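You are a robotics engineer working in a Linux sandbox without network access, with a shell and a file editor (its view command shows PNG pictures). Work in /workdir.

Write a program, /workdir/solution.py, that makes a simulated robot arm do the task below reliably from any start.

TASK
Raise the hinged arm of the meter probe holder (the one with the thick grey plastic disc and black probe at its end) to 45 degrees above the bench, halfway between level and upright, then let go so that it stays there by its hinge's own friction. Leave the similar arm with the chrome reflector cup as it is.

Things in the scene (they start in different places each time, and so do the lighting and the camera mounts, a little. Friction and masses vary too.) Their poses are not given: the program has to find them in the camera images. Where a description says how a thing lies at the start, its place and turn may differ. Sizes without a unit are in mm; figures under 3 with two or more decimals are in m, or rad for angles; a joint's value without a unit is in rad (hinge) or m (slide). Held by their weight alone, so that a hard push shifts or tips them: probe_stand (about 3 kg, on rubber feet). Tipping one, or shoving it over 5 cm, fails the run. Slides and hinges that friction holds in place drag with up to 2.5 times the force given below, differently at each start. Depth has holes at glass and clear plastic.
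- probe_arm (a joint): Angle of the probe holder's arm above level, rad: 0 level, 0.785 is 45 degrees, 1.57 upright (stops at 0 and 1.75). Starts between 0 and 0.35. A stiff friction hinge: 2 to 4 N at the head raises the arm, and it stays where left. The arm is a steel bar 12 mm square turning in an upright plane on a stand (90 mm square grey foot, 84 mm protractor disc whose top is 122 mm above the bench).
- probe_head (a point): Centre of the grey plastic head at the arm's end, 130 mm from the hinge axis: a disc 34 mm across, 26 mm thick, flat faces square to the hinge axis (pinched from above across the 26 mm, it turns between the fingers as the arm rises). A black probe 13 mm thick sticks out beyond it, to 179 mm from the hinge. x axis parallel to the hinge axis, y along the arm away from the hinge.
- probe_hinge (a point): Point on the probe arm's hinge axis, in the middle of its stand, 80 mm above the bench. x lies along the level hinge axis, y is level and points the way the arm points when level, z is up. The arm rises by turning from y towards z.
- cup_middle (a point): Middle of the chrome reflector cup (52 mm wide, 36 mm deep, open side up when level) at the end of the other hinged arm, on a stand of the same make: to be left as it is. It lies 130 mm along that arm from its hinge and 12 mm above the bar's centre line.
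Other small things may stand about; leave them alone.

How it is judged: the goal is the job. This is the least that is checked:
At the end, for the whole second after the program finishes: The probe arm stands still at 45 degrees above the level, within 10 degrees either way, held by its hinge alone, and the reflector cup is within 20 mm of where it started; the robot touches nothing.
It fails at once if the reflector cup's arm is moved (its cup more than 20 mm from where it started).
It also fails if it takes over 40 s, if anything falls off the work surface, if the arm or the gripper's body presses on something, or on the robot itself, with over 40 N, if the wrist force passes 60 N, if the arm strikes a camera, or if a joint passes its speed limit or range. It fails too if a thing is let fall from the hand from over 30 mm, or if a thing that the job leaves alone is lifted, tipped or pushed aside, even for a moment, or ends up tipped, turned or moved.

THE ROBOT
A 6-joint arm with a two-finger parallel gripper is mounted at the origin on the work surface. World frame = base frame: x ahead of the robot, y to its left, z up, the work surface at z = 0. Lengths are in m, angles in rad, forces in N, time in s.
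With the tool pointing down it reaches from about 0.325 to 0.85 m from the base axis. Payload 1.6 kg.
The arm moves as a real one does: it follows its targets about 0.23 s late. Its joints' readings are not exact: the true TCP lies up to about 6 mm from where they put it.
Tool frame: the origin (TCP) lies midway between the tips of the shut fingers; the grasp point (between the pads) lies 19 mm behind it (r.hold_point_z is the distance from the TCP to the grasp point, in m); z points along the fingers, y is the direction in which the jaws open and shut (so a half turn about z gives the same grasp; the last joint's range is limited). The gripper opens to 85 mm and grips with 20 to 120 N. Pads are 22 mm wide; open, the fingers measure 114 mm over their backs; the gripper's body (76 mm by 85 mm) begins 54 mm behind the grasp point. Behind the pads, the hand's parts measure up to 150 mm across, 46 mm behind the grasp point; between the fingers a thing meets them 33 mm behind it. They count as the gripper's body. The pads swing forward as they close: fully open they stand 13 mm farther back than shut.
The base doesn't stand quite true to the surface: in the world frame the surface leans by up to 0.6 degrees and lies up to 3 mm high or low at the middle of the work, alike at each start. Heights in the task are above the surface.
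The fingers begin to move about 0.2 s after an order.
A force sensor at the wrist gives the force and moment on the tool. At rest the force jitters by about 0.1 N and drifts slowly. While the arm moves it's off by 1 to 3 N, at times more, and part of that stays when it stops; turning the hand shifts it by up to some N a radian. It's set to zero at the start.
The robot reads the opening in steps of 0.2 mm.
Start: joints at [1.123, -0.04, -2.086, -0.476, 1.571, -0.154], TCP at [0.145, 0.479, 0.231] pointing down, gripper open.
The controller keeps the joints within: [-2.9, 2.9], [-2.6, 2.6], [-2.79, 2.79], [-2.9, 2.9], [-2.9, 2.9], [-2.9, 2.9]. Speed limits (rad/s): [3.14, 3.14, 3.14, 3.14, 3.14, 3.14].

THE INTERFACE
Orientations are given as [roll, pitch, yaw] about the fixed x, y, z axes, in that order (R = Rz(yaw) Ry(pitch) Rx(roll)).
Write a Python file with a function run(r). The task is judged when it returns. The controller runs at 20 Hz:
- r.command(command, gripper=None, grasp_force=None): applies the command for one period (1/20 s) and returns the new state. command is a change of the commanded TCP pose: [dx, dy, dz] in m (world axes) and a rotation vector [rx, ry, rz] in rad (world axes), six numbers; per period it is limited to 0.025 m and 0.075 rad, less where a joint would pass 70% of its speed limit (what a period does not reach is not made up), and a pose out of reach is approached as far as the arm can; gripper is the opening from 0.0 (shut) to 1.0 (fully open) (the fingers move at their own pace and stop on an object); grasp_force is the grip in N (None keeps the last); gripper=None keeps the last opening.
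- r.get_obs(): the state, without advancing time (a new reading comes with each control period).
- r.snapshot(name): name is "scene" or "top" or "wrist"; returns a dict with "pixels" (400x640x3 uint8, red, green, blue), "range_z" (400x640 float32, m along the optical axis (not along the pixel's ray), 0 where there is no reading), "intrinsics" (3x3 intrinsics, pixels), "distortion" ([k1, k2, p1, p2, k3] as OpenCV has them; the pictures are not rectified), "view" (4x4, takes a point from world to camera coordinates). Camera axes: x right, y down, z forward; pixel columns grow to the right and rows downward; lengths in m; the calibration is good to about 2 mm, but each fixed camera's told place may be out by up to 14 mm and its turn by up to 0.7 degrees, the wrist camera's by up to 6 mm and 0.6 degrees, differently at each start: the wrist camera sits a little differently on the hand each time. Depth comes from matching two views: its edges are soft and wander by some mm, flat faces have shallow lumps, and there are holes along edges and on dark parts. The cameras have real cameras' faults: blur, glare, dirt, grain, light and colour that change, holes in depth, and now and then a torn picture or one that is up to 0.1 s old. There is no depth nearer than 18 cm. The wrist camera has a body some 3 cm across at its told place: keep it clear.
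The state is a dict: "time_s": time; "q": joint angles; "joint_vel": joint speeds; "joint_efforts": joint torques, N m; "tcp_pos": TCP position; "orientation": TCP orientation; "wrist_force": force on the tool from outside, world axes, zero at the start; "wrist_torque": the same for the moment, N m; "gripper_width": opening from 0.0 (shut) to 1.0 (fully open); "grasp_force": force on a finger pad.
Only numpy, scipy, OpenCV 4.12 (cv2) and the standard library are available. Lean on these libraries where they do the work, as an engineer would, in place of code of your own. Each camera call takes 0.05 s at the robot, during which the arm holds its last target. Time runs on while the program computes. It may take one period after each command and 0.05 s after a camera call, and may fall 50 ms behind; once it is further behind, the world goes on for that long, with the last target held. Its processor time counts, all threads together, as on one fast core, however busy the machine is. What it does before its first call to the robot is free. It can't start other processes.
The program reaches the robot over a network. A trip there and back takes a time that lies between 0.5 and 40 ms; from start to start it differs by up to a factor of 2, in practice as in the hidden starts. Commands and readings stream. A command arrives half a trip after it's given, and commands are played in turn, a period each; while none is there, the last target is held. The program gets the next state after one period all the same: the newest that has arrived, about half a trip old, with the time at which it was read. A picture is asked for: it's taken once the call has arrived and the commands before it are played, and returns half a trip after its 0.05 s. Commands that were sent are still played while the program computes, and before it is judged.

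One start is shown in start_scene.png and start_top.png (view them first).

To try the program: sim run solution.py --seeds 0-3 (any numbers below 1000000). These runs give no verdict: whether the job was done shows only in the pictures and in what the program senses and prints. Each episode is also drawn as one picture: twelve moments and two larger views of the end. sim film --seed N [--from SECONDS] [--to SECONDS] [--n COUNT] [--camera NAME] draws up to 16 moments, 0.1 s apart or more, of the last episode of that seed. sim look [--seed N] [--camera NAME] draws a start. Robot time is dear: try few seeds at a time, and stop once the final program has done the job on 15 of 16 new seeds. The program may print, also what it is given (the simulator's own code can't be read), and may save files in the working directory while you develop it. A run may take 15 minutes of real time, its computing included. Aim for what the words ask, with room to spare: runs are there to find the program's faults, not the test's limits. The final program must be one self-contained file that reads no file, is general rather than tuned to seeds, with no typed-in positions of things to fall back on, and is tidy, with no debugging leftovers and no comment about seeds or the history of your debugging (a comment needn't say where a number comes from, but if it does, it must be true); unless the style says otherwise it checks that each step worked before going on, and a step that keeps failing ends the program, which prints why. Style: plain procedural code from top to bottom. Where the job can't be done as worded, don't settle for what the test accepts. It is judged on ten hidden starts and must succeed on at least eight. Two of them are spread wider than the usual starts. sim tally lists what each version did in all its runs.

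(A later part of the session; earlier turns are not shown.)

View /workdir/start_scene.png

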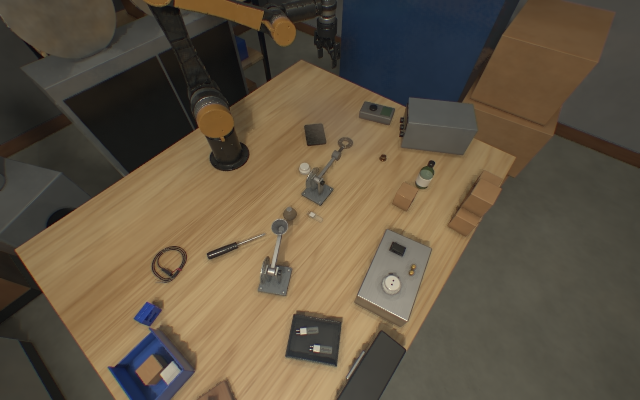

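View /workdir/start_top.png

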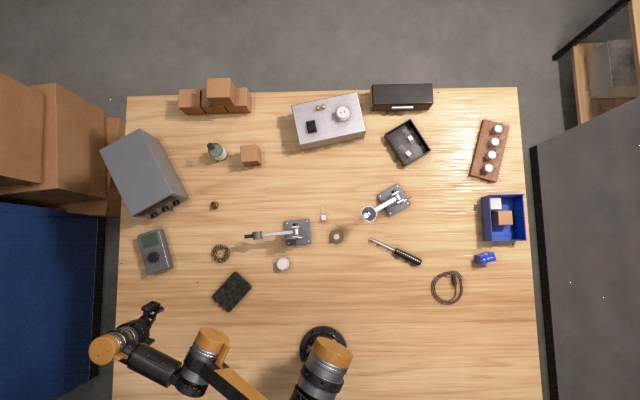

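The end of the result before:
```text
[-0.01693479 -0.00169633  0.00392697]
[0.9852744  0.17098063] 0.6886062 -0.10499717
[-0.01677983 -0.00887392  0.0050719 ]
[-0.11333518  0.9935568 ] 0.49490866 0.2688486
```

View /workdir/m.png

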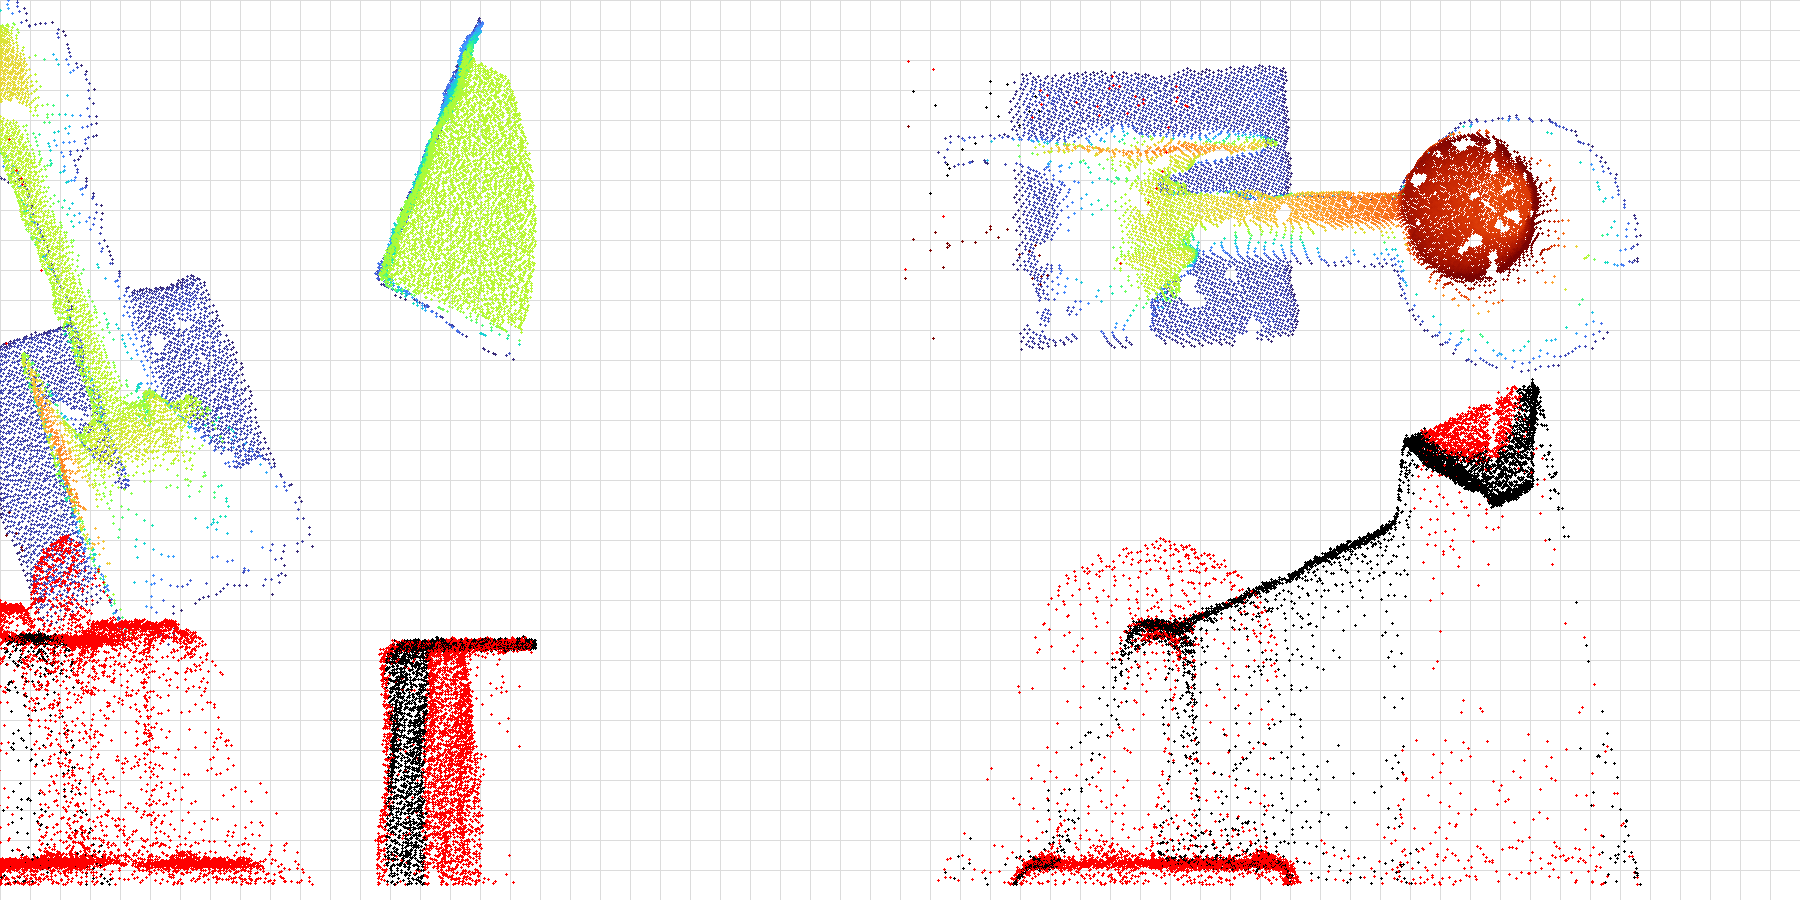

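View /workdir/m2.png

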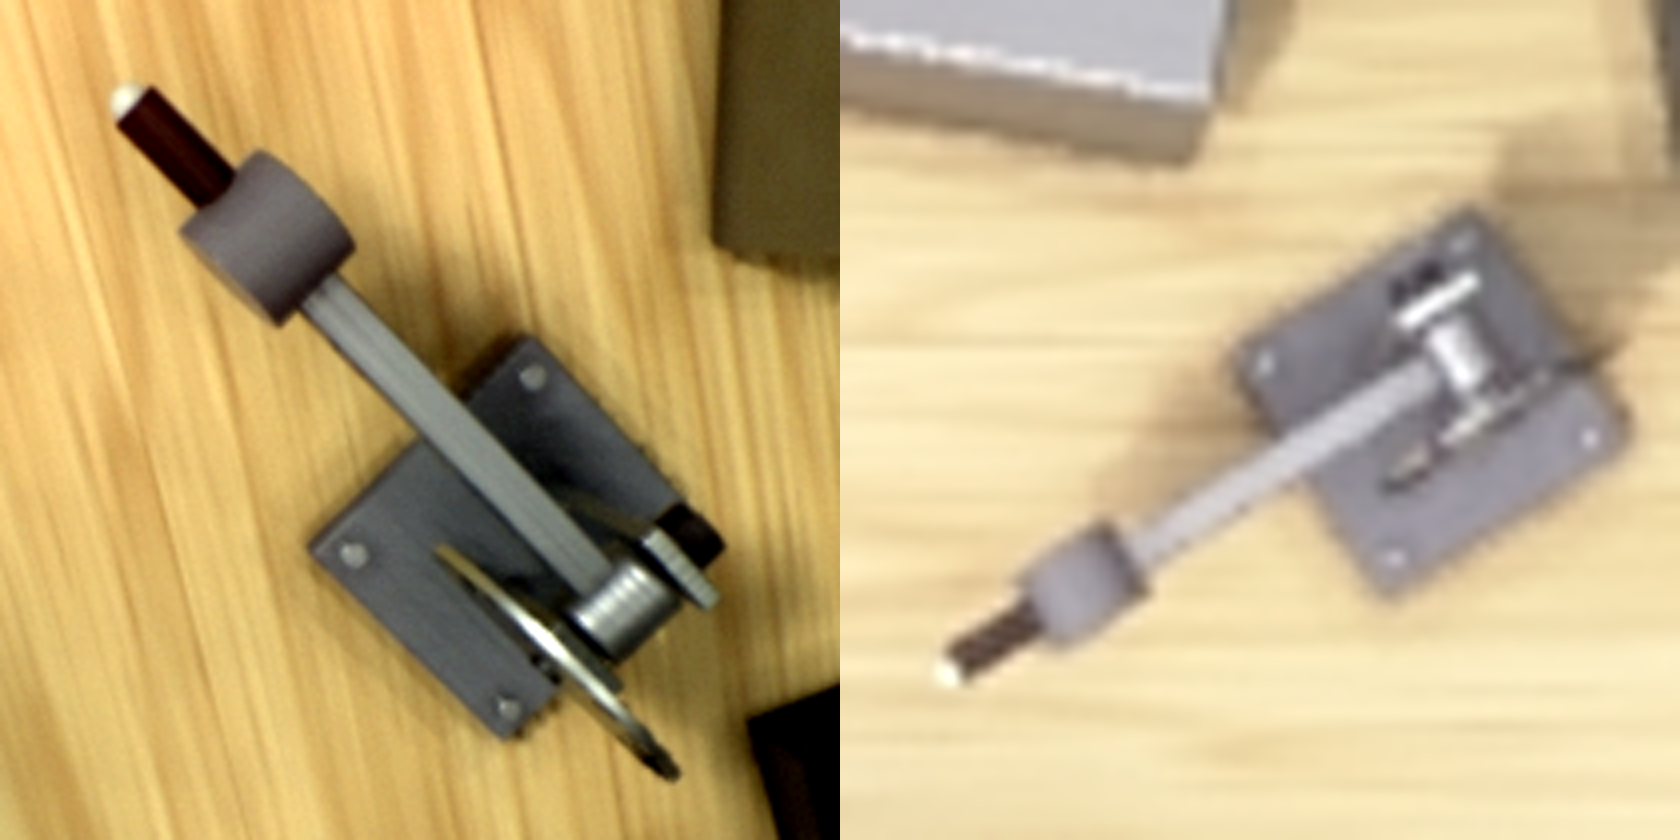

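```bash
cd /workdir; cat > solution.py <<'E'
"""Raise the probe holder's arm to 45 degrees and leave it there.

The fixed cameras suggest where hinged arms stand.  The wrist camera tells the
probe holder from the reflector cup by fitting the holder's shape to its depth
picture.  The hand pinches the head, swings with it about the hinge, lets go
and measures the angle again.

Stand frame: origin on the hinge, x along the hinge axis, y the way the arm
points when level, z up.  Units are m, rad, N and s.
"""
import cv2
import numpy as np
from scipy.optimize import least_squares
from scipy.spatial.transform import Rotation

GOAL_ANGLE = np.radians(45)
ANGLE_TOLERANCE = np.radians(4)

HINGE_HEIGHT = 0.080
HEAD_REACH = 0.130
HEAD_RADIUS = 0.017
HEAD_THICKNESS = 0.026
PROBE_REACH = 0.179

PERIOD = 0.05
TIME_LIMIT = 40.0
ATTEMPT_TIME = 14.0       # needed to pinch, swing, let go and look again
FULL_OPENING = 0.085
APPROACH_OPENING = 0.056
WRIST_TURN_LIMIT = 2.6    # last joint, with a margin
SEARCH_HEIGHT = 0.26      # TCP height for looking at the arms as they start
CHECK_HEIGHT = 0.31       # TCP height for looking at the raised arm
CELL = 0.004              # grid of the overhead search
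GRID_LOW = np.array([0.2, -0.7])
GRID_HIGH = np.array([0.95, 0.7])


class StepFailed(Exception):
    """A step did not work; the message says why."""


# ---------------------------------------------------------------- perception

def bench_points(r, camera, frames=3):
    """Depth points in a frame levelled on the bench, and that frame in the world."""
    shots = [r.snapshot(camera) for _ in range(frames)]
    shot = shots[-1]
    ordered = np.sort([s["range_z"] for s in shots], axis=0)
    readings = (ordered > 0).sum(axis=0)
    middle = frames - 1 - readings // 2
    depth = np.take_along_axis(ordered, middle[None], axis=0)[0]

    keep = depth > 0
    if camera == "wrist":
        # Soft edges leave points hanging between a thing and the bench behind it.
        step = cv2.morphologyEx(depth, cv2.MORPH_GRADIENT, np.ones((3, 3), np.uint8))
        keep &= step < 0.012
    rows, cols = np.nonzero(keep)
    if len(rows) < 5000:
        raise StepFailed(f"the {camera} camera gives too little depth")
    pixels = np.column_stack([cols, rows]).astype(np.float64)[:, None]
    rays = cv2.undistortPoints(pixels, np.asarray(shot["intrinsics"]),
                               np.asarray(shot["distortion"]))[:, 0]
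    points = np.column_stack([rays, np.ones(len(rays))]) * depth[keep][:, None]
    pose = np.linalg.inv(shot["view"])
    points = points @ pose[:3, :3].T + pose[:3, 3]
    points = points[np.all((points[:, :2] > GRID_LOW) & (points[:, :2] < GRID_HIGH), axis=1)]

    sample = points[np.abs(points[:, 2]) < 0.04][::10]
    if len(sample) < 200:
        raise StepFailed(f"the {camera} camera does not see the bench")
    design = np.column_stack([sample[:, :2], np.ones(len(sample))])
    plane = np.array([0.0, 0.0, np.median(sample[:, 2])])
    for band in (0.015, 0.008, 0.005, 0.003, 0.003):
        flat = np.abs(design @ plane - sample[:, 2]) < band
        plane = np.linalg.lstsq(design[flat], sample[flat, 2], rcond=None)[0]
    lean = Rotation.from_rotvec([plane[1], -plane[0], 0.0])
    origin = np.array([0.0, 0.0, plane[2]])
    return (points - origin) @ lean.as_matrix(), (lean, origin)


def level_axes(heading):
    """Stand frame whose arm points along the given heading."""
    return Rotation.from_euler("z", heading - np.pi / 2)


def find_arms(points, count):
    """Slender things standing clear above the bench: (score, middle, heading), best first."""
    shape = np.ceil((GRID_HIGH - GRID_LOW) / CELL).astype(int)
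    cells = ((points[:, :2] - GRID_LOW) / CELL).astype(int).clip(0, shape - 1)
    grid = np.zeros(shape, np.float32)
    grid[tuple(cells[points[:, 2] < 0.04].T)] = -1
    grid[tuple(cells[points[:, 2] > 0.06].T)] = 1

    dx, dy = np.mgrid[-36:37, -36:37] * CELL
    headings = np.radians(np.arange(0, 360, 6))
    scores = []
    for heading in headings:
        along = dx * np.cos(heading) + dy * np.sin(heading) + HEAD_REACH / 2
        across = np.abs(dx * np.sin(heading) - dy * np.cos(heading))
        solid = (across < 0.006) & (along > 0) & (along < 0.165)
        solid |= (across < 0.020) & (np.abs(along) < 0.010)
        clear = (across > 0.018) & (across < 0.036) & (along > 0.055) & (along < 0.190)
        clear |= (across < 0.020) & (along > -0.075) & (along < -0.050)
        template = solid / solid.sum() - clear / clear.sum()
        scores.append(cv2.filter2D(grid, -1, template.astype(np.float32),
                                   borderType=cv2.BORDER_CONSTANT) / 2)
    scores = np.array(scores)
    best = scores.max(axis=0)

    arms = []
    for _ in range(count):
        i, j = np.unravel_index(best.argmax(), best.shape)
        if best[i, j] < 0.45:
            break
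        middle = GRID_LOW + (np.array([i, j]) + 0.5) * CELL
        arms.append((float(best[i, j]), middle, headings[scores[:, i, j].argmax()]))
        cv2.circle(best, (int(j), int(i)), int(0.11 / CELL), 0, -1)
    return arms


def solid_distance(*excess):
    """Signed distance to a box or cylinder, from the excess over each of its bounds."""
    excess = np.array(excess)
    return np.linalg.norm(np.maximum(excess, 0), axis=0) + np.minimum(excess.max(axis=0), 0)


def holder_coordinates(points, holder):
    """Stand coordinates x, y, z, and the distances along and above the bar."""
    hinge_x, hinge_y, heading, angle = holder
    offsets = points - [hinge_x, hinge_y, HINGE_HEIGHT]
    x, y, z = (offsets @ level_axes(heading).as_matrix()).T
    return x, y, z, y * np.cos(angle) + z * np.sin(angle), z * np.cos(angle) - y * np.sin(angle)


def part_distances(points, holder):
    """Signed distances to the holder's foot, hub, protractor, bar, head and probe."""
    x, y, z, along, above = holder_coordinates(points, holder)
    from_hinge = np.hypot(y, z)
    return np.array([
        solid_distance(abs(x) - 0.045, abs(y) - 0.045, z + HINGE_HEIGHT - 0.012),
        solid_distance(abs(x) - 0.020, from_hinge - 0.011),
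        solid_distance(abs(x + 0.0195) - 0.0015, from_hinge - 0.042),
        solid_distance(abs(x) - 0.006, abs(above) - 0.006, -along, along - HEAD_REACH),
        solid_distance(abs(x) - HEAD_THICKNESS / 2,
                       np.hypot(along - HEAD_REACH, above) - HEAD_RADIUS),
        solid_distance(np.hypot(x, above) - 0.0065, HEAD_REACH - along, along - PROBE_REACH),
    ])


def fit_holder(points, guess):
    """Refine (hinge x, hinge y, heading, angle) so that the holder lies on the points."""
    holder = np.array(guess, float)
    for band, scale in ((0.025, 0.005), (0.006, 0.0015)):
        near = points[np.abs(part_distances(points, holder).min(axis=0)) < band]
        foot, upper = near[near[:, 2] < 0.02], near[near[:, 2] > 0.06]
        if len(upper) < 100:
            break
        near = np.vstack([foot[::len(foot) // 500 + 1], upper[::len(upper) // 1500 + 1]])
        holder = least_squares(lambda h: part_distances(near, h).min(axis=0), holder,
                               loss="cauchy", f_scale=scale, x_scale=[1, 1, 8, 8], max_nfev=25).x
    return holder


def probe_likeness(points, holder):
    """From 0 to 1: how well the stand, the bar and the arm's end all match the probe holder."""
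    x, y, z, along, above = holder_coordinates(points, holder)
    distances = part_distances(points, holder)
    on_model = np.abs(distances.min(axis=0)) < 0.003
    stand = (abs(x) < 0.045) & (abs(y) < 0.045)
    bar = (abs(x) < 0.030) & (abs(above) < 0.030) & (along > 0.055) & (along < 0.100)
    end = (abs(x) < 0.030) & (above > -0.010) & (above < 0.040) & (along > 0.105) & (along < 0.180)
    head = np.abs(distances[4]) < 0.003
    if min(stand.sum(), bar.sum(), head.sum()) < 80:
        return 0.0
    return min(on_model[region].mean() for region in (stand, bar, end))


def look_at_holder(r, middle, heading):
    """The probe holder under the wrist camera as (hinge, stand axes, angle), or None."""
    points, (lean, origin) = bench_points(r, "wrist")
    points = points[np.linalg.norm(points[:, :2] - middle, axis=1) < 0.19]
    raised = points[points[:, 2] > 0.007]
    if len(raised) < 500:
        return None

    best, best_likeness = None, 0.65
    for seen_middle, seen_heading in [(middle, heading)] + [a[1:] for a in find_arms(points, 1)]:
        for direction in (seen_heading, seen_heading + np.pi):
            hinge = seen_middle - HEAD_REACH / 2 * np.array([np.cos(direction), np.sin(direction)])
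            x, y, z, _, _ = holder_coordinates(raised, [*hinge, direction, 0.0])
            bar = (abs(x) < 0.015) & (y > 0.04) & (y < 0.09) & (z > -0.01)
            if bar.sum() < 20:
                continue
            angle = np.median(np.arctan2(z[bar] - 0.006, y[bar]))
            holder = fit_holder(raised, [*hinge, direction, angle])
            likeness = probe_likeness(raised, holder)
            if likeness > best_likeness:
                best, best_likeness = holder, likeness
    if best is None:
        return None
    return origin + lean.apply([*best[:2], HINGE_HEIGHT]), lean * level_axes(best[2]), best[3]


def arm_line(hinge, axes):
    """The arm's middle when level, and its heading, as seen from above."""
    forward = axes.apply([0, 1, 0])
    return (hinge + forward * HEAD_REACH / 2)[:2], np.arctan2(forward[1], forward[0])


# -------------------------------------------------------------------- motion

def wrap(angle):
    return (angle + np.pi) % (2 * np.pi) - np.pi


def tool_pose(state):
    return np.array(state["tcp_pos"]), Rotation.from_euler("xyz", state["orientation"])


def pointing_down(yaw):
    return Rotation.from_euler("xyz", [np.pi, 0, yaw])


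def progress(duration):
    """Shares of a move, one per period from 0 to 1, that start and end gently."""
    steps = max(int(np.ceil(duration / PERIOD)), 6)
    t = (np.arange(steps) + 0.5) / steps
    speed = np.minimum(1, np.minimum(t, 1 - t) / 0.2)
    return np.concatenate([[0], np.cumsum(speed) / speed.sum()])


def hold(r, seconds, **grip):
    """Keep the target; returns the mean wrist force of the last few periods."""
    states = [r.command(np.zeros(6), **grip) for _ in range(round(seconds / PERIOD))]
    return np.mean([s["wrist_force"] for s in states[-3:]], axis=0)


def settle(r):
    hold(r, 0.3)
    for _ in range(15):
        if np.abs(r.command(np.zeros(6))["joint_vel"]).max() < 0.015:
            break


def wrist_angle_at(r, place, yaw):
    """The last joint's angle, within half a turn of zero, for a hand pointing down there."""
    state = r.get_obs()
    here = state["tcp_pos"]
    swing = np.arctan2(place[1], place[0]) - np.arctan2(here[1], here[0])
    return wrap(state["q"][5] + swing - (yaw - state["orientation"][2]))


def travel(r, place, height, yaw):
    """Carry the hand, pointing down, round the base to a place above the clutter."""
    state = r.get_obs()
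    position, orientation = tool_pose(state)
    start = np.array([np.hypot(*position[:2]), np.arctan2(position[1], position[0]), position[2]])
    goal = np.array([np.hypot(*place), np.arctan2(place[1], place[0]), height])
    turn = goal[1] - start[1] - (wrist_angle_at(r, place, yaw) - state["q"][5])
    upright = (pointing_down(yaw - turn) * orientation.inv()).as_rotvec()
    length = np.linalg.norm((goal - start) * [1, max(start[0], goal[0]), 1])
    for share in progress(max(length / 0.3, abs(turn) / 1.1))[1:]:
        radius, bearing, z = start + share * (goal - start)
        target = np.array([radius * np.cos(bearing), radius * np.sin(bearing), z])
        facing = (Rotation.from_euler("z", share * turn) * Rotation.from_rotvec(share * upright)
                  * tool_pose(state)[1])
        r.command([*(target - position), *(facing * orientation.inv()).as_rotvec()])
        position, orientation = target, facing
    settle(r)


def move_straight(r, position, orientation, speed, force_limit=np.inf):
    """Move in a line; returns False, having backed off, if the hand meets something."""
    state = r.get_obs()
    here, facing = tool_pose(state)
    change = np.concatenate([position - here, (orientation * facing.inv()).as_rotvec()])
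    shares = progress(max(np.linalg.norm(change[:3]) / speed, np.linalg.norm(change[3:]) / 0.8))
    for before, after in zip(shares, shares[1:]):
        force = r.command((after - before) * change)["wrist_force"]
        if np.linalg.norm(force - state["wrist_force"]) > force_limit:
            for back in np.diff(progress(0.4)):
                r.command(-back * after * change)
            settle(r)
            return False
    settle(r)
    return True


def relief(force, dead_band):
    """One period's small step that gives way to the force beyond the dead band."""
    excess = force - np.clip(force, -dead_band, dead_band)
    return np.clip(excess * 0.00002, -0.0003, 0.0003)


# --------------------------------------------------------------------- steps

def survey(r):
    """Places where the fixed cameras see something like a hinged arm, likeliest first."""
    seen = []
    for camera in ("top", "scene"):
        try:
            seen += find_arms(bench_points(r, camera)[0], 4)
        except StepFailed as reason:
            print(reason)
    places = []
    for _, middle, heading in sorted(seen, key=lambda arm: -arm[0]):
        reachable = 0.3 < np.linalg.norm(middle) < 0.85
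        if reachable and all(np.linalg.norm(middle - other) > 0.07 for other, _ in places):
            places.append((middle, heading))
    return places


def locate_holder(r, places):
    """Visit the places until one holds the probe arm; returns (hinge, stand axes, angle).

    Two views half a turn apart are averaged, which cancels the sideways error
    of the wrist camera's mount.
    """
    for middle, heading in places:
        if r.get_obs()["time_s"] > TIME_LIMIT - ATTEMPT_TIME - 8:
            break
        wrist = wrist_angle_at(r, middle, heading)
        allowed = np.clip(abs(wrist), np.pi - WRIST_TURN_LIMIT, WRIST_TURN_LIMIT)
        yaw = heading + wrist - np.copysign(allowed, wrist)
        travel(r, middle, SEARCH_HEIGHT, yaw + np.pi)
        first = look_at_holder(r, middle, heading) or look_at_holder(r, middle, heading)
        if first is None:
            print(f"no probe holder at {middle.round(2)}")
            continue
        middle, heading = arm_line(*first[:2])
        travel(r, middle, SEARCH_HEIGHT, yaw)
        second = look_at_holder(r, middle, heading) or look_at_holder(r, middle, heading)
        if second is None or np.linalg.norm(first[0] - second[0]) > 0.03:
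            print(f"the two views at {middle.round(2)} disagree")
            continue
        axes = Rotation.concatenate([first[1], second[1]]).mean()
        return (first[0] + second[0]) / 2, axes, (first[2] + second[2]) / 2
    raise StepFailed("the probe holder was not found")


def pinch_head(r, hinge, axes, angle):
    """Come down on the head and grip it; returns the wrist force from before the touch."""
    head = hinge + axes.apply(HEAD_REACH * np.array([0, np.cos(angle), np.sin(angle)]))
    heading = arm_line(hinge, axes)[1]
    # With the camera on the probe's side it rises clear as the hand tilts.
    flip = 0.0 if abs(wrist_angle_at(r, head, heading)) < WRIST_TURN_LIMIT else np.pi
    orientation = axes * pointing_down(np.pi / 2 + flip)
    up = axes.apply([0, 0, 1])
    grasp = head - up * r.hold_point_z

    hold(r, PERIOD, gripper=APPROACH_OPENING / FULL_OPENING, grasp_force=20)
    if abs(wrap(heading + flip - r.get_obs()["orientation"][2])) > 0.5:
        travel(r, head[:2], r.get_obs()["tcp_pos"][2], heading + flip)
    move_straight(r, grasp + up * 0.075, orientation, 0.15)
    if not move_straight(r, grasp, orientation, 0.06, force_limit=10):
        return None
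    free_force = hold(r, 0.15)

    across = axes.apply([1, 0, 0])
    openings = np.concatenate([np.linspace(APPROACH_OPENING, 0.034, 5),
                               np.linspace(0.034, 0.020, 14), np.zeros(12)])
    state = r.get_obs()
    for opening in openings:
        step = across * relief((state["wrist_force"] - free_force) @ across, 1.0)
        state = r.command([*step, 0, 0, 0], gripper=opening / FULL_OPENING)
    hold(r, 0.3, grasp_force=40)
    return free_force if holds_head(r.get_obs()) else None


def holds_head(state):
    width = state["gripper_width"] * FULL_OPENING
    return abs(width - HEAD_THICKNESS) < 0.004 and state["grasp_force"] > 8


def swing_arm(r, hinge, axes, angle, free_force):
    """Turn the hand and the head together about the hinge, yielding to forces off the arc."""
    across = axes.apply([1, 0, 0])
    state = r.get_obs()
    lever = state["tcp_pos"] - hinge
    swing = GOAL_ANGLE - angle
    for turn in np.diff(progress(max(abs(swing) / 0.2, 1.0))) * swing:
        force = state["wrist_force"] - free_force
        if np.linalg.norm(force) > 25 or not holds_head(state):
            print(f"swing stopped: force {np.linalg.norm(force):.0f} N, "
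                  f"opening {state['gripper_width'] * FULL_OPENING * 1000:.0f} mm")
            break
        angle += turn
        outward = axes.apply([0, np.cos(angle), np.sin(angle)])
        turned = Rotation.from_rotvec(turn * across).apply(lever)
        step = turned - lever + sum(d * relief(force @ d, 2.0) for d in (across, outward))
        lever = turned
        state = r.command([*step, *(turn * across)])
    settle(r)


def let_go(r):
    """Open the fingers and draw them back along their own length."""
    hold(r, 0.3, gripper=APPROACH_OPENING / FULL_OPENING, grasp_force=20)
    for _ in range(40):
        if r.command(np.zeros(6))["gripper_width"] * FULL_OPENING > APPROACH_OPENING - 0.005:
            break
    else:
        raise StepFailed("the fingers did not open")
    position, orientation = tool_pose(r.get_obs())
    move_straight(r, position - orientation.apply([0, 0, 0.08]), orientation, 0.12)


def measure_again(r, hinge, axes, yaw):
    """Look down on the holder; returns (hinge, stand axes, angle) from this one view."""
    middle, heading = arm_line(hinge, axes)
    hold(r, PERIOD, gripper=1.0)
    travel(r, middle, CHECK_HEIGHT, yaw)
    for _ in range(3):
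        seen = look_at_holder(r, middle, heading)
        if seen is not None:
            return seen
    raise StepFailed("the arm's angle could not be measured after letting go")


def run(r):
    try:
        places = survey(r)
        hinge, axes, angle = locate_holder(r, places)
        print(f"probe hinge at {hinge.round(3)}, arm at {np.degrees(angle):.1f} degrees")

        for _ in range(3):
            if r.get_obs()["time_s"] > TIME_LIMIT - ATTEMPT_TIME:
                break
            free_force = pinch_head(r, hinge, axes, angle)
            yaw = r.get_obs()["orientation"][2]
            if free_force is None:
                print("the fingers missed the head")
            else:
                swing_arm(r, hinge, axes, angle, free_force)
            let_go(r)
            _, _, angle = measure_again(r, hinge, axes, yaw)
            if abs(angle - GOAL_ANGLE) < ANGLE_TOLERANCE:
                print(f"done: the arm stands free at {np.degrees(angle):.1f} degrees")
                return
        raise StepFailed(f"out of time or tries with the arm at {np.degrees(angle):.1f} degrees")
    except StepFailed as reason:
        print("stopped:", reason)
E
cat > off.py <<'E'
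import pickle,sys,time,numpy as np,solution as S
D=pickle.load(open('data/c0.pkl','rb'))
class R:
    def __init__(s,l): s.l=l;s.i=0
    def snapshot(s,n): s.i+=1;return s.l[s.i%len(s.l)]
for c in('top','scene'):
    t=time.process_time();print(c,S.find_arms(S.bench_points(R(D[c]),c)[0],5),time.process_time()-t)
pl=S.probe_likeness
def p2(p,h):
    v=pl(p,h);print('  ',h.round(4),v);return v
S.probe_likeness=p2
for k,m,h in((2,(.57,-.11),2.1),(1,(.5,.28),1.6)):
    t=time.process_time();print(S.look_at_holder(R([D['w'][k][1]]),np.array(m),h),time.process_time()-t)
E
python3 off.py
```

```text
top [(0.8563622236251831, array([ 0.562, -0.126]), np.float64(2.0943951023931953)), (0.6965625882148743, array([0.498, 0.29 ]), np.float64(1.6755160819145565)), (0.5810992121696472, array([ 0.742, -0.106]), np.float64(5.8643062867009474)), (0.5678463578224182, array([0.71, 0.03]), np.float64(4.39822971502571)), (0.5644939541816711, array([0.51 , 0.578]), np.float64(2.199114857512855))] 1.4935768359999995
scene [(0.8302595615386963, array([ 0.574, -0.142]), np.float64(2.0943951023931953)), (0.6222527027130127, array([ 0.882, -0.294]), np.float64(4.60766922526503)), (0.6179396510124207, array([ 0.758, -0.13 ]), np.float64(3.141592653589793)), (0.5853566527366638, array([ 0.834, -0.046]), np.float64(1.2566370614359172)), (0.54710453748703, array([ 0.462, -0.582]), np.float64(3.141592653589793))] 1.244591905
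   [ 0.5947 -0.2008  2.1049  0.01  ] 0.9579453289276059
   [ 0.5228 -0.1041  5.4     0.0105] 0.5243697478991597
(array([ 0.59593858, -0.20064352,  0.0741558 ]), Rotation.from_matrix(array([[ 0.86061098, -0.50897933,  0.01699328],
                            [ 0.50902828,  0.86074825,  0.00163266],
                            [-0.01545793,  0.00724498,  0.99985427]])), np.float64(0.009950438160421814)) 1.8511527550000002
   [0.5033 0.2059 1.7108 0.6098] 0.5943675889328063
   [0.4303 0.3975 5.3002 0.6201] 0.0
   [0.4714 0.2689 5.2501 0.2161] 0.0
   [0.5037 0.2061 8.0012 0.6115] 0.5921510183805265
None 2.10856175
```

```bash
cd /workdir; python3 -m cProfile -s tottime off.py | sed -n 12,32p; OMP_NUM_THREADS=1 OPENBLAS_NUM_THREADS=1 python3 off.py | grep -o '[0-9.]*$' | tr '\n' ' '
```

```text
None 2.318226631
         743089 function calls (726602 primitive calls) in 7.244 seconds

   Ordered by: internal time

   ncalls  tottime  percall  cumtime  percall filename:lineno(function)
      240    2.750    0.011    2.750    0.011 {filter2D}
        4    0.305    0.076    0.815    0.204 solution.py:44(bench_points)
      488    0.231    0.000    0.231    0.000 {built-in method marshal.loads}
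    88/85    0.222    0.003    0.232    0.003 {built-in method _imp.create_dynamic}
    13975    0.218    0.000    0.218    0.000 {method 'reduce' of 'numpy.ufunc' objects}
        4    0.208    0.052    3.159    0.790 solution.py:87(find_arms)
      906    0.198    0.000    0.854    0.001 solution.py:136(part_distances)
     8157    0.186    0.000    0.187    0.000 {built-in method numpy.array}
      920    0.153    0.000    0.230    0.000 solution.py:128(holder_coordinates)
     5436    0.139    0.000    0.404    0.000 solution.py:122(solid_distance)
     6479    0.119    0.000    0.205    0.000 _linalg.py:2623(norm)
        4    0.119    0.030    0.119    0.030 {undistortPoints}
        4    0.110    0.027    0.110    0.027 {method 'sort' of 'numpy.ndarray' objects}
       12    0.084    0.007    0.084    0.007 _shape_base_impl.py:628(column_stack)
      921    0.059    0.000    0.077    0.000 solution.py:82(level_axes)
1.0034334209999998 0.858600102 0.9579453289276059 0.5243697478991597 1.2622639209999997 0.5943675889328063 0.0 0.0 0.5921510183805265 1.6436730409999996
```

```bash
cd /workdir; python3 - <<'E'
s=open('solution.py').read()
s=s.replace("CELL = 0.004 ","CELL = 0.005 ")
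s=s.replace('''    shape = np.ceil((GRID_HIGH - GRID_LOW) / CELL).astype(int)
    cells = ((points[:, :2] - GRID_LOW) / CELL).astype(int).clip(0, shape - 1)
    grid = np.zeros(shape, np.float32)
    grid[tuple(cells[points[:, 2] < 0.04].T)] = -1
    grid[tuple(cells[points[:, 2] > 0.06].T)] = 1

    dx, dy = np.mgrid[-36:37, -36:37] * CELL
    headings = np.radians(np.arange(0, 360, 6))
''','''    corner = points[:, :2].min(axis=0)
    cells = ((points[:, :2] - corner) / CELL).astype(int)
    grid = np.zeros(cells.max(axis=0) + 1, np.float32)
    grid[tuple(cells[points[:, 2] < 0.04].T)] = -1
    grid[tuple(cells[points[:, 2] > 0.06].T)] = 1
    # Blank out boxes, whose edges would pass for bars.
    tall = cv2.morphologyEx((grid > 0).astype(np.uint8), cv2.MORPH_CLOSE, np.ones((3, 3), np.uint8))
    bulky = cv2.morphologyEx(tall, cv2.MORPH_OPEN, cv2.getStructuringElement(cv2.MORPH_ELLIPSE, (15, 15)))
    grid[cv2.dilate(bulky, np.ones((5, 5), np.uint8)) > 0] = 0

    dx, dy = np.mgrid[-28:29, -28:29] * CELL
    headings = np.radians(np.arange(0, 360, 7.5))
''')
s=s.replace("middle = GRID_LOW + (np","middle = corner + (np")
s=s.replace("GRID_LOW","WORK_LOW").replace("GRID_HIGH","WORK_HIGH")
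s=s.replace('''    ordered = np.sort([s["range_z"] for s in shots], axis=0)
    readings = (ordered > 0).sum(axis=0)
    middle = frames - 1 - readings // 2
    depth = np.take_along_axis(ordered, middle[None], axis=0)[0]
''','''    a, b, c = (np.asarray(s["range_z"], np.float32) for s in shots)
    median = np.maximum(np.minimum(a, b), np.minimum(np.maximum(a, b), c))
    depth = np.where(median > 0, median, np.maximum(np.maximum(a, b), c))
''').replace(", frames=3","").replace("range(frames)","range(3)")
a=s.index("    best, best_likeness = None");b=s.index("def arm_line")
s=s[:a]+'''    guesses = [arm[1:] for arm in find_arms(points, 1)] + [(middle, heading)]
    for centre, direction in guesses + [(m, h + np.pi) for m, h in guesses[:1]]:
        hinge = centre - HEAD_REACH / 2 * np.array([np.cos(direction), np.sin(direction)])
        x, y, z, _, _ = holder_coordinates(raised, [*hinge, direction, 0.0])
        bar = (abs(x) < 0.015) & (y > 0.04) & (y < 0.08) & (z > -0.01)
        if bar.sum() < 20:
            continue
        angle = np.median(np.arctan2(z[bar] - 0.006, y[bar]))
        holder = fit_holder(raised, [*hinge, direction, angle])
        if probe_likeness(raised, holder) > 0.78:
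            hinge = origin + lean.apply([*holder[:2], HINGE_HEIGHT])
            return hinge, lean * level_axes(holder[2]), holder[3]
    return None


'''+s[b:]
open('solution.py','w').write(s)
E
OPENBLAS_NUM_THREADS=1 python3 off.py
cat > tail.py <<'E'

import pickle,os
_run=run
class _W:
    def __init__(s,r): s.r=r;s.hold_point_z=r.hold_point_z;s.log=[];s.shots=[];s.marks=[]
    def command(s,*a,**k):
        o=s.r.command(*a,**k);s.log.append(o);return o
    def get_obs(s): return s.r.get_obs()
    def snapshot(s,n):
        x=s.r.snapshot(n);s.shots.append((n,s.r.get_obs(),x));return x
def run(r):
    w=_W(r);g=globals();keep=dict(g)
    def deco(n):
        f=g[n]
        def h(*a,**k):
            t=r.get_obs()['time_s'];v=f(*a,**k);w.marks.append((n,t,r.get_obs()['time_s']))
            if n=='probe_likeness': print('    fit',a[1].round(4),round(v,2))
            elif n=='look_at_holder' and v: print(f'{t:.1f}',n,v[0].round(4),v[1].as_euler('xyz',True).round(1),round(np.degrees(v[2]),1))
            else: print(f'{t:.1f}',n,[(a.round(2),round(h,2)) for a,h in v] if n=='survey' else v)
            return v
        g[n]=h
    for n in('survey','look_at_holder','probe_likeness','pinch_head','swing_arm','let_go'): deco(n)
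    try: _run(w)
    finally:
        g.update(keep)
        for n in('scene','top'):
            for i in range(3): w.snapshot(n)
        f=f'/workdir/data/r{len(os.listdir("/workdir/data"))}.pkl';print(f)
        pickle.dump(dict(log=w.log,shots=w.shots,marks=w.marks),open(f,'wb'))
E
cat solution.py tail.py > dev.py; sim run dev.py --seeds 1
```

```text
top [(0.9226486086845398, array([ 0.56002671, -0.12245525]), np.float64(2.0943951023931953)), (0.7330908179283142, array([0.49502671, 0.28754475]), np.float64(1.7016960206944713)), (0.5598094463348389, array([0.72002671, 0.33254475]), np.float64(2.4870941840919194)), (0.4660138487815857, array([0.80502671, 0.26254475]), np.float64(5.497787143782138))] 0.6231422470000001
scene [(0.9260290265083313, array([ 0.57247658, -0.14250736]), np.float64(2.0943951023931953)), (0.6148962378501892, array([0.50247658, 0.27749264]), np.float64(1.8325957145940461)), (0.5694590210914612, array([ 0.46247658, -0.58250736]), np.float64(3.141592653589793)), (0.49976015090942383, array([0.78247658, 0.33749264]), np.float64(1.4398966328953218)), (0.4910320043563843, array([ 0.51247658, -0.04250736]), np.float64(5.235987755982989))] 0.6386712169999997
   [ 0.5947 -0.2008  2.1049  0.01  ] 0.9579453289276059
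(array([ 0.59593858, -0.20064352,  0.0741558 ]), Rotation.from_matrix(array([[ 0.86061098, -0.50897934,  0.01699328],
                            [ 0.50902828,  0.86074825,  0.00163266],
                            [-0.01545793,  0.00724498,  0.99985427]])), np.float64(0.009950438080829797)) 0.47086013999999965
   [0.4712 0.2708 5.1462 0.3954] 0.0
   [0.5033 0.2059 1.7108 0.6098] 0.5943675889328063
   [0.5033 0.2059 7.9944 0.6117] 0.5930174563591022
None 0.8245471230000003
seed 1: ran (21.9 s, 0.58 s of it while the program computed)
  peaks (forces smoothed over 0.04 s; joint_speed as a share of its limit): {'wrist_N': 7.92, 'joint_speed': 0.43}
  printed:
    0.0 survey [(array([ 0.57, -0.14]), np.float64(2.09)), (array([0.5 , 0.29]), np.float64(1.7)), (array([0.72, 0.33]), np.float64(2.49)), (array([ 0.46, -0.58]), np.float64(3.14)), (array([0.81, 0.26]), np.float64(5.5))]
        fit [ 0.6014 -0.1925  2.0948  0.0099] 0.97
    4.1 look_at_holder [ 0.6026 -0.1929  0.0751] [ 0.6  0.6 30. ] 0.6
        fit [ 0.5982 -0.2028  2.1007  0.0095] 0.96
    7.7 look_at_holder [ 0.5992 -0.2025  0.0757] [ 0.2  0.8 30.4] 0.5
    probe hinge at [ 0.601 -0.198  0.075], arm at 0.6 degrees
    8.0 pinch_head [ 2.28472514  3.92261872 -0.06307951]
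    13.1 swing_arm None
    17.3 let_go None
        fit [ 0.5975 -0.2035  2.1152  0.7651] 0.96
    20.0 look_at_holder [ 0.5987 -0.2031  0.0753] [ 0.2  1.  31.2] 43.8
    done: the arm stands free at 43.8 degrees
    /workdir/data/r1.pkl
seed 1 drawn, picture: /workdir/pics/film_2_1.png
1 run
```

View /workdir/pics/film_2_1.png

```bash
cd /workdir; cat > lg.py <<'E'
import pickle,sys,numpy as np,solution as S
np.set_printoptions(precision=2,suppress=True,linewidth=200)
D=pickle.load(open(sys.argv[1],'rb'))
t0=[m for m in D['marks'] if m[0]=='pinch_head'][0][1];t1=[m for m in D['marks'] if m[0]=='let_go'][-1][2]
L=[o for o in D['log'] if t0<o['time_s']<t1]
sw=[m for m in D['marks'] if m[0]=='swing_arm'][0][1]
yaw=[o for o in L if o['time_s']<sw][-1]['orientation'][2];A=S.level_axes(yaw).inv()
p0=[o for o in L if o['time_s']<sw][-1]['tcp_pos']
for o in L[::int(sys.argv[2])]:
    print(f"{o['time_s']:.2f}",A.apply(o['tcp_pos']-p0)*1000,'F',A.apply(o['wrist_force']),'M',A.apply(o['wrist_torque']),f"w {o['gripper_width']*85:.1f} g {o['grasp_force']:.1f}",np.degrees(o['orientation']))
E
python3 lg.py data/r1.pkl 3
```

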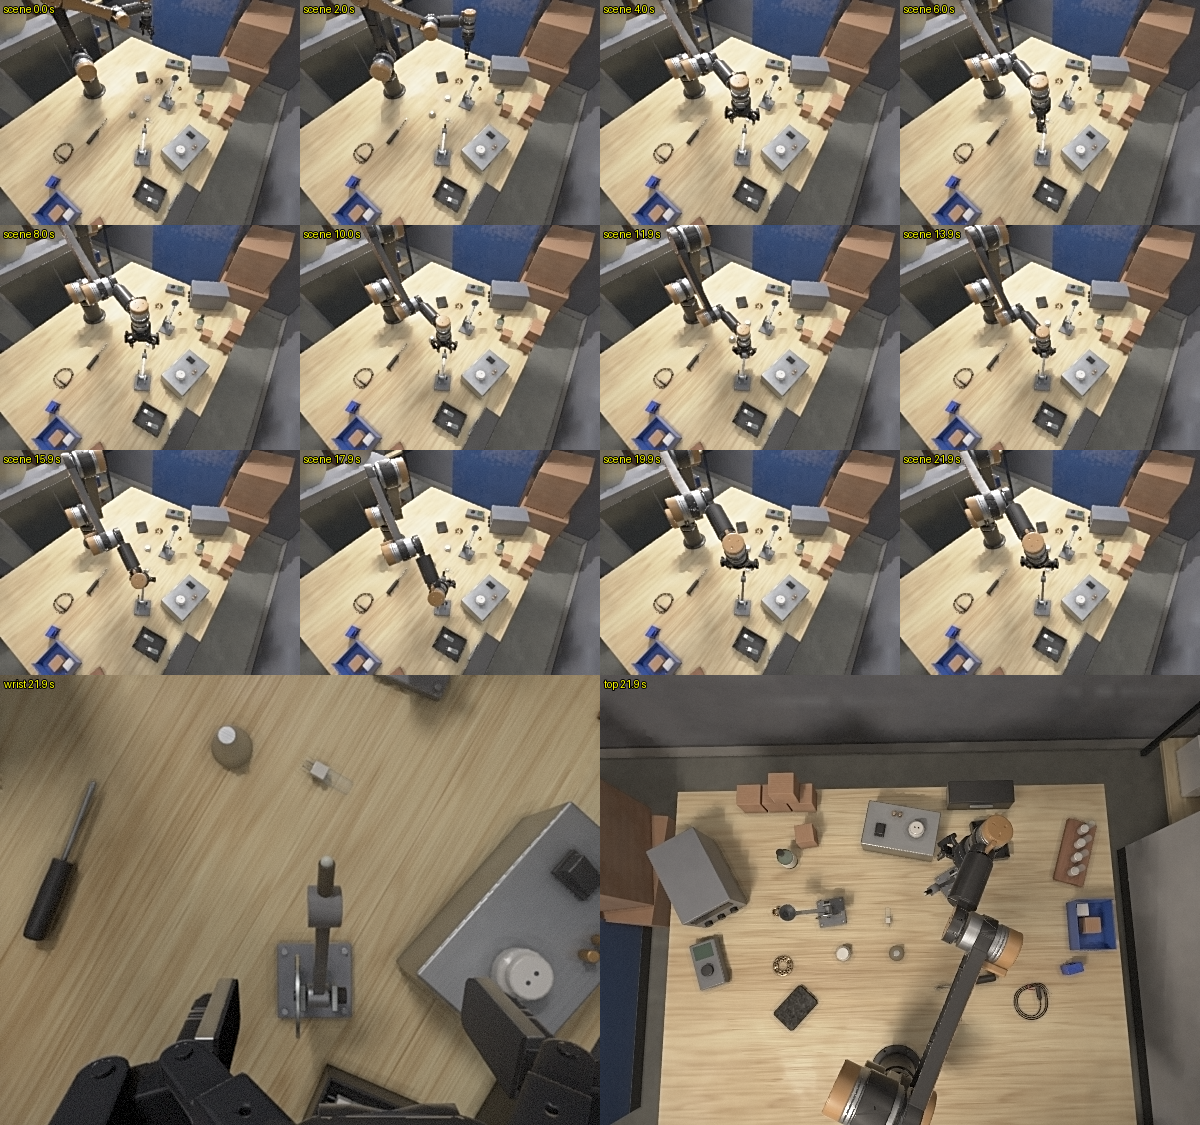

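```text
8.03 [  5.27 -61.97 202.17] F [3.83 2.27 0.2 ] M [ 0.02 -0.03 -0.05] w 85.1 g 0.0 [-179.99    0.01  119.97]
8.18 [  5.3  -61.89 202.01] F [3.85 2.04 0.6 ] M [ 0.02 -0.02 -0.05] w 85.1 g 0.0 [180.     0.02 119.97]
8.32 [  5.21 -59.03 196.5 ] F [3.36 2.66 0.53] M [-0.   -0.02 -0.05] w 67.2 g 0.0 [179.97   0.08 120.04]
8.47 [  4.88 -50.56 179.73] F [ 4.37  2.21 -0.97] M [ 0.02 -0.02 -0.05] w 56.0 g 0.0 [-179.97    0.07  120.06]
8.62 [  4.43 -39.5  156.71] F [ 4.82  3.13 -0.2 ] M [ 0.02 -0.01 -0.06] w 56.0 g 0.0 [-179.83   -0.04  120.11]
8.78 [  3.9  -27.71 132.24] F [4.1  1.69 0.05] M [ 0.02 -0.02 -0.05] w 56.0 g 0.0 [-179.69   -0.13  120.16]
8.93 [  3.29 -15.76 107.57] F [ 2.87  3.33 -1.11] M [ 0.02 -0.02 -0.06] w 56.0 g 0.0 [-179.55   -0.23  120.21]
9.07 [ 2.86 -5.38 87.89] F [ 3.28  2.29 -0.81] M [ 0.03 -0.01 -0.05] w 56.0 g 0.0 [-179.39   -0.36  120.32]
9.22 [ 3.09 -1.07 79.89] F [4.48 2.11 0.16] M [ 0.02 -0.02 -0.05] w 56.0 g 0.0 [-179.43   -0.44  120.33]
9.38 [ 2.55 -0.59 77.45] F [3.37 2.14 0.02] M [ 0.02 -0.03 -0.05] w 56.0 g 0.0 [-179.38   -0.42  120.25]
9.53 [ 2.24 -0.59 76.64] F [ 3.68  2.29 -0.01] M [ 0.01 -0.02 -0.05] w 56.0 g 0.0 [-179.34   -0.42  120.21]
9.68 [ 2.15 -0.64 75.44] F [4.14 2.06 0.2 ] M [ 0.01 -0.03 -0.05] w 56.0 g 0.0 [-179.33   -0.4   120.2 ]
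9.82 [ 2.04 -0.6  70.34] F [4.3  2.19 0.9 ] M [ 0.01 -0.02 -0.04] w 56.0 g 0.0 [-179.32   -0.41  120.2 ]
9.97 [ 1.84 -0.41 61.21] F [ 3.61  2.44 -0.37] M [ 0.02 -0.03 -0.04] w 56.0 g 0.0 [-179.28   -0.43  120.2 ]
10.12 [ 1.66 -0.29 50.73] F [4.25 1.83 0.72] M [ 0.01 -0.02 -0.05] w 56.0 g 0.0 [-179.26   -0.44  120.2 ]
10.28 [ 1.51 -0.19 39.93] F [3.55 1.02 0.7 ] M [ 0.02 -0.03 -0.05] w 56.0 g 0.0 [-179.25   -0.44  120.2 ]
10.43 [ 1.36 -0.08 29.03] F [3.66 2.06 0.47] M [ 0.02 -0.02 -0.06] w 56.0 g 0.0 [-179.24   -0.44  120.19]
10.57 [ 1.14 -0.06 18.12] F [ 3.91  2.4  -0.66] M [ 0.02 -0.02 -0.05] w 56.0 g 0.0 [-179.24   -0.44  120.18]
10.72 [ 0.63 -0.16  8.24] F [ 3.52  2.31 -0.48] M [ 0.02 -0.02 -0.06] w 56.0 g 0.0 [-179.21   -0.46  120.14]
10.88 [-0.27 -0.98  2.62] F [3.69 2.36 0.18] M [ 0.01 -0.02 -0.06] w 56.0 g 0.0 [-179.14   -0.39  120.05]
11.03 [-0.39 -1.19  0.9 ] F [3.78 2.27 0.03] M [ 0.02 -0.03 -0.05] w 56.0 g 0.0 [-179.11   -0.33  120.05]
11.18 [-0.19 -1.02  0.44] F [ 3.83  2.14 -0.01] M [ 0.01 -0.02 -0.05] w 56.0 g 0.0 [-179.16   -0.37  120.05]
11.32 [ 0.13 -0.63  0.29] F [ 3.99  2.26 -0.07] M [ 0.01 -0.03 -0.05] w 56.0 g 0.0 [-179.19   -0.4   120.09]
11.47 [ 0.38 -0.29  0.22] F [ 3.85  1.96 -0.13] M [ 0.01 -0.03 -0.05] w 56.0 g 0.0 [-179.2    -0.42  120.12]
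11.62 [ 0.53 -0.14  0.22] F [ 3.83  2.02 -0.18] M [ 0.01 -0.03 -0.05] w 40.6 g 0.0 [-179.21   -0.43  120.14]
11.78 [ 0.56 -0.09  0.2 ] F [ 4.    2.08 -0.06] M [ 0.01 -0.03 -0.05] w 32.9 g 0.0 [-179.21   -0.43  120.14]
11.93 [ 0.58 -0.06  0.21] F [ 3.82  2.03 -0.09] M [ 0.01 -0.02 -0.05] w 29.8 g 0.0 [-179.22   -0.44  120.15]
12.07 [ 0.51 -0.08  0.19] F [1.75 2.28 1.43] M [ 0.08  0.35 -0.07] w 26.6 g 1.0 [-179.21   -0.43  119.97]
12.22 [ 0.35 -0.03  0.08] F [-1.48  2.22  3.58] M [-0.03  0.85 -0.11] w 25.6 g 21.5 [-179.18   -0.43  119.97]
12.38 [ 0.35 -0.02  0.09] F [-1.13  1.61  3.14] M [-0.13  0.79 -0.09] w 25.6 g 21.5 [-179.19   -0.42  119.97]
12.53 [ 0.3  -0.01  0.08] F [-0.79  0.78  3.38] M [-0.29  0.72 -0.22] w 25.6 g 21.5 [-179.19   -0.41  120.04]
12.68 [0.21 0.   0.04] F [0.68 1.13 4.19] M [-0.27  0.5  -0.3 ] w 25.6 g 21.6 [-179.2    -0.41  120.09]
12.82 [ 0.1  -0.01 -0.  ] F [2.15 1.48 4.53] M [-0.3   0.21 -0.33] w 25.4 g 46.9 [-179.21   -0.42  120.13]
12.97 [ 0.07  0.   -0.01] F [3.75 0.76 4.3 ] M [-0.42 -0.02 -0.34] w 25.4 g 47.0 [-179.23   -0.43  120.15]
13.12 [-0.04 -0.    0.05] F [ 5.86 -0.45  2.11] M [-0.64 -0.39 -0.29] w 25.4 g 46.7 [-179.25   -0.44  120.16]
13.28 [-0.1  -0.04  0.16] F [ 7.1  -1.36 -0.89] M [-0.76 -0.61 -0.27] w 25.4 g 46.3 [-179.26   -0.45  120.16]
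13.43 [-0.78  0.21  0.24] F [ 8.19 -4.7  -1.77] M [-1.59 -1.02 -0.05] w 25.4 g 46.2 [-179.2    -0.67  120.29]
13.57 [-0.78  0.38  1.43] F [ 7.65 -3.21 -0.82] M [-1.43 -0.9  -0.07] w 25.4 g 46.2 [-179.2    -1.25  120.28]
13.72 [-0.7   0.62  3.45] F [ 6.46 -1.21 -0.34] M [-1.26 -0.68 -0.08] w 25.4 g 46.4 [-179.18   -2.22  120.25]
13.88 [-0.6   0.96  6.37] F [4.8  1.09 0.9 ] M [-0.9  -0.33 -0.08] w 25.4 g 46.5 [-179.14   -3.65  120.21]
14.03 [-0.55  1.33 10.13] F [3.75 1.89 0.43] M [-0.77 -0.22 -0.06] w 25.4 g 46.6 [-179.11   -5.44  120.17]
14.18 [-0.51  1.62 14.58] F [4.39 1.67 1.33] M [-0.75 -0.13 -0.06] w 25.4 g 46.6 [-179.08   -7.47  120.14]
14.32 [-0.42  1.73 19.31] F [2.63 3.17 1.36] M [-0.69  0.04 -0.06] w 25.4 g 46.6 [-179.06   -9.57  120.11]
14.47 [-0.38  1.7  24.05] F [ 3.06  3.56 -0.31] M [-0.7   0.04 -0.03] w 25.4 g 46.6 [-179.04  -11.72  120.07]
14.62 [-0.31  1.44 28.86] F [2.9  3.28 1.15] M [-0.64  0.21 -0.02] w 25.4 g 46.6 [-179.01  -13.86  120.04]
14.78 [-0.27  1.08 33.58] F [ 3.1   2.32 -0.31] M [-0.64  0.18  0.01] w 25.4 g 46.5 [-178.98  -16.02  120.  ]
14.93 [-0.16  0.49 38.45] F [1.43 2.89 0.54] M [-0.58  0.36  0.05] w 25.4 g 46.6 [-178.96  -18.15  119.98]
15.07 [-0.19 -0.51 44.02] F [ 4.06  0.55 -3.36] M [-0.73  0.12 -0.  ] w 25.4 g 46.1 [-179.01  -20.25  119.98]
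15.22 [-0.17 -1.54 48.96] F [ 4.39  0.49 -5.57] M [-0.82  0.09 -0.02] w 25.4 g 46.1 [-179.01  -22.39  119.96]
15.38 [-0.06 -2.68 53.67] F [ 4.05 -0.23 -4.47] M [-0.76  0.24  0.04] w 25.4 g 46.1 [-178.97  -24.52  119.92]
15.53 [ 0.09 -4.04 58.39] F [ 2.45  2.53 -3.08] M [-0.67  0.41  0.13] w 25.4 g 46.2 [-178.92  -26.65  119.86]
15.68 [ 0.21 -5.53 63.01] F [ 1.41  3.3  -2.75] M [-0.55  0.59  0.19] w 25.4 g 46.3 [-178.88  -28.79  119.83]
15.82 [ 0.31 -7.23 67.65] F [ 1.41  3.68 -2.15] M [-0.41  0.7   0.25] w 25.4 g 46.3 [-178.85  -30.92  119.8 ]
15.97 [ 0.42 -9.1  72.24] F [ 0.73  3.56 -0.59] M [-0.28  0.78  0.31] w 25.4 g 46.3 [-178.82  -33.06  119.76]
16.12 [  0.5  -11.17  76.76] F [ 0.17  4.42 -0.86] M [-0.16  0.85  0.37] w 25.4 g 46.4 [-178.79  -35.2   119.72]
16.27 [  0.59 -13.4   81.24] F [1.46 5.74 0.13] M [-0.06  0.88  0.41] w 25.4 g 46.4 [-178.76  -37.33  119.68]
16.43 [  0.66 -15.75  85.56] F [1.18 4.98 0.79] M [0.02 0.88 0.44] w 25.4 g 46.3 [-178.74  -39.42  119.64]
16.57 [  0.72 -17.94  89.3 ] F [1.57 5.64 0.27] M [0.01 0.86 0.46] w 25.4 g 46.3 [-178.71  -41.27  119.59]
16.73 [  0.78 -19.79  92.28] F [1.94 5.56 0.27] M [-0.02  0.84  0.47] w 25.4 g 46.3 [-178.69  -42.77  119.56]
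16.88 [  0.83 -21.26  94.46] F [1.84 5.81 0.47] M [0.11 0.86 0.51] w 25.4 g 46.3 [-178.69  -43.87  119.53]
17.02 [  0.85 -22.2   95.81] F [1.91 5.37 0.77] M [0.08 0.84 0.5 ] w 25.4 g 46.3 [-178.68  -44.55  119.51]
17.18 [  0.87 -22.58  96.41] F [2.39 5.27 0.17] M [0.01 0.83 0.48] w 25.4 g 46.3 [-178.67  -44.86  119.51]
17.32 [  0.89 -22.74  96.6 ] F [1.94 5.75 0.59] M [0.14 0.86 0.52] w 25.4 g 46.3 [-178.68  -44.96  119.5 ]
17.48 [  0.87 -22.78  96.64] F [2.08 5.79 0.76] M [0.13 0.86 0.52] w 25.4 g 46.3 [-178.68  -44.98  119.5 ]
17.62 [  1.01 -23.45  96.62] F [ 3.72  0.68 -3.23] M [-0.53  0.04 -0.05] w 37.4 g 0.0 [-178.81  -45.02  119.49]
17.77 [  0.35 -25.23  96.47] F [ 3.64  0.57 -3.35] M [-0.54  0.05 -0.06] w 55.8 g 0.0 [-178.86  -44.97  119.35]
17.93 [  0.58 -27.13  97.29] F [ 4.23  0.76 -3.56] M [-0.54  0.04 -0.05] w 56.0 g 0.0 [-178.97  -44.89  119.37]
18.07 [  1.77 -33.66 104.77] F [ 5.12  1.02 -2.73] M [-0.53  0.03 -0.05] w 56.0 g 0.0 [-178.94  -44.89  119.53]
18.23 [  2.12 -46.86 117.67] F [ 3.44  0.52 -2.57] M [-0.54  0.03 -0.06] w 56.0 g 0.0 [-178.96  -44.86  119.53]
18.38 [  2.43 -61.59 132.23] F [ 4.12 -0.51 -2.99] M [-0.53  0.03 -0.06] w 56.0 g 0.0 [-178.98  -44.84  119.53]
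18.52 [  1.79 -75.55 145.27] F [ 3.47  0.66 -1.94] M [-0.52  0.03 -0.06] w 56.0 g 0.0 [-179.02  -44.8   119.43]
18.68 [  1.44 -81.01 150.86] F [ 3.78 -0.53 -3.18] M [-0.52  0.05 -0.07] w 56.0 g 0.0 [-178.97  -44.83  119.39]
18.82 [  1.52 -82.02 152.3 ] F [ 3.94  0.1  -3.33] M [-0.53  0.04 -0.06] w 56.0 g 0.0 [-178.91  -44.88  119.41]
```

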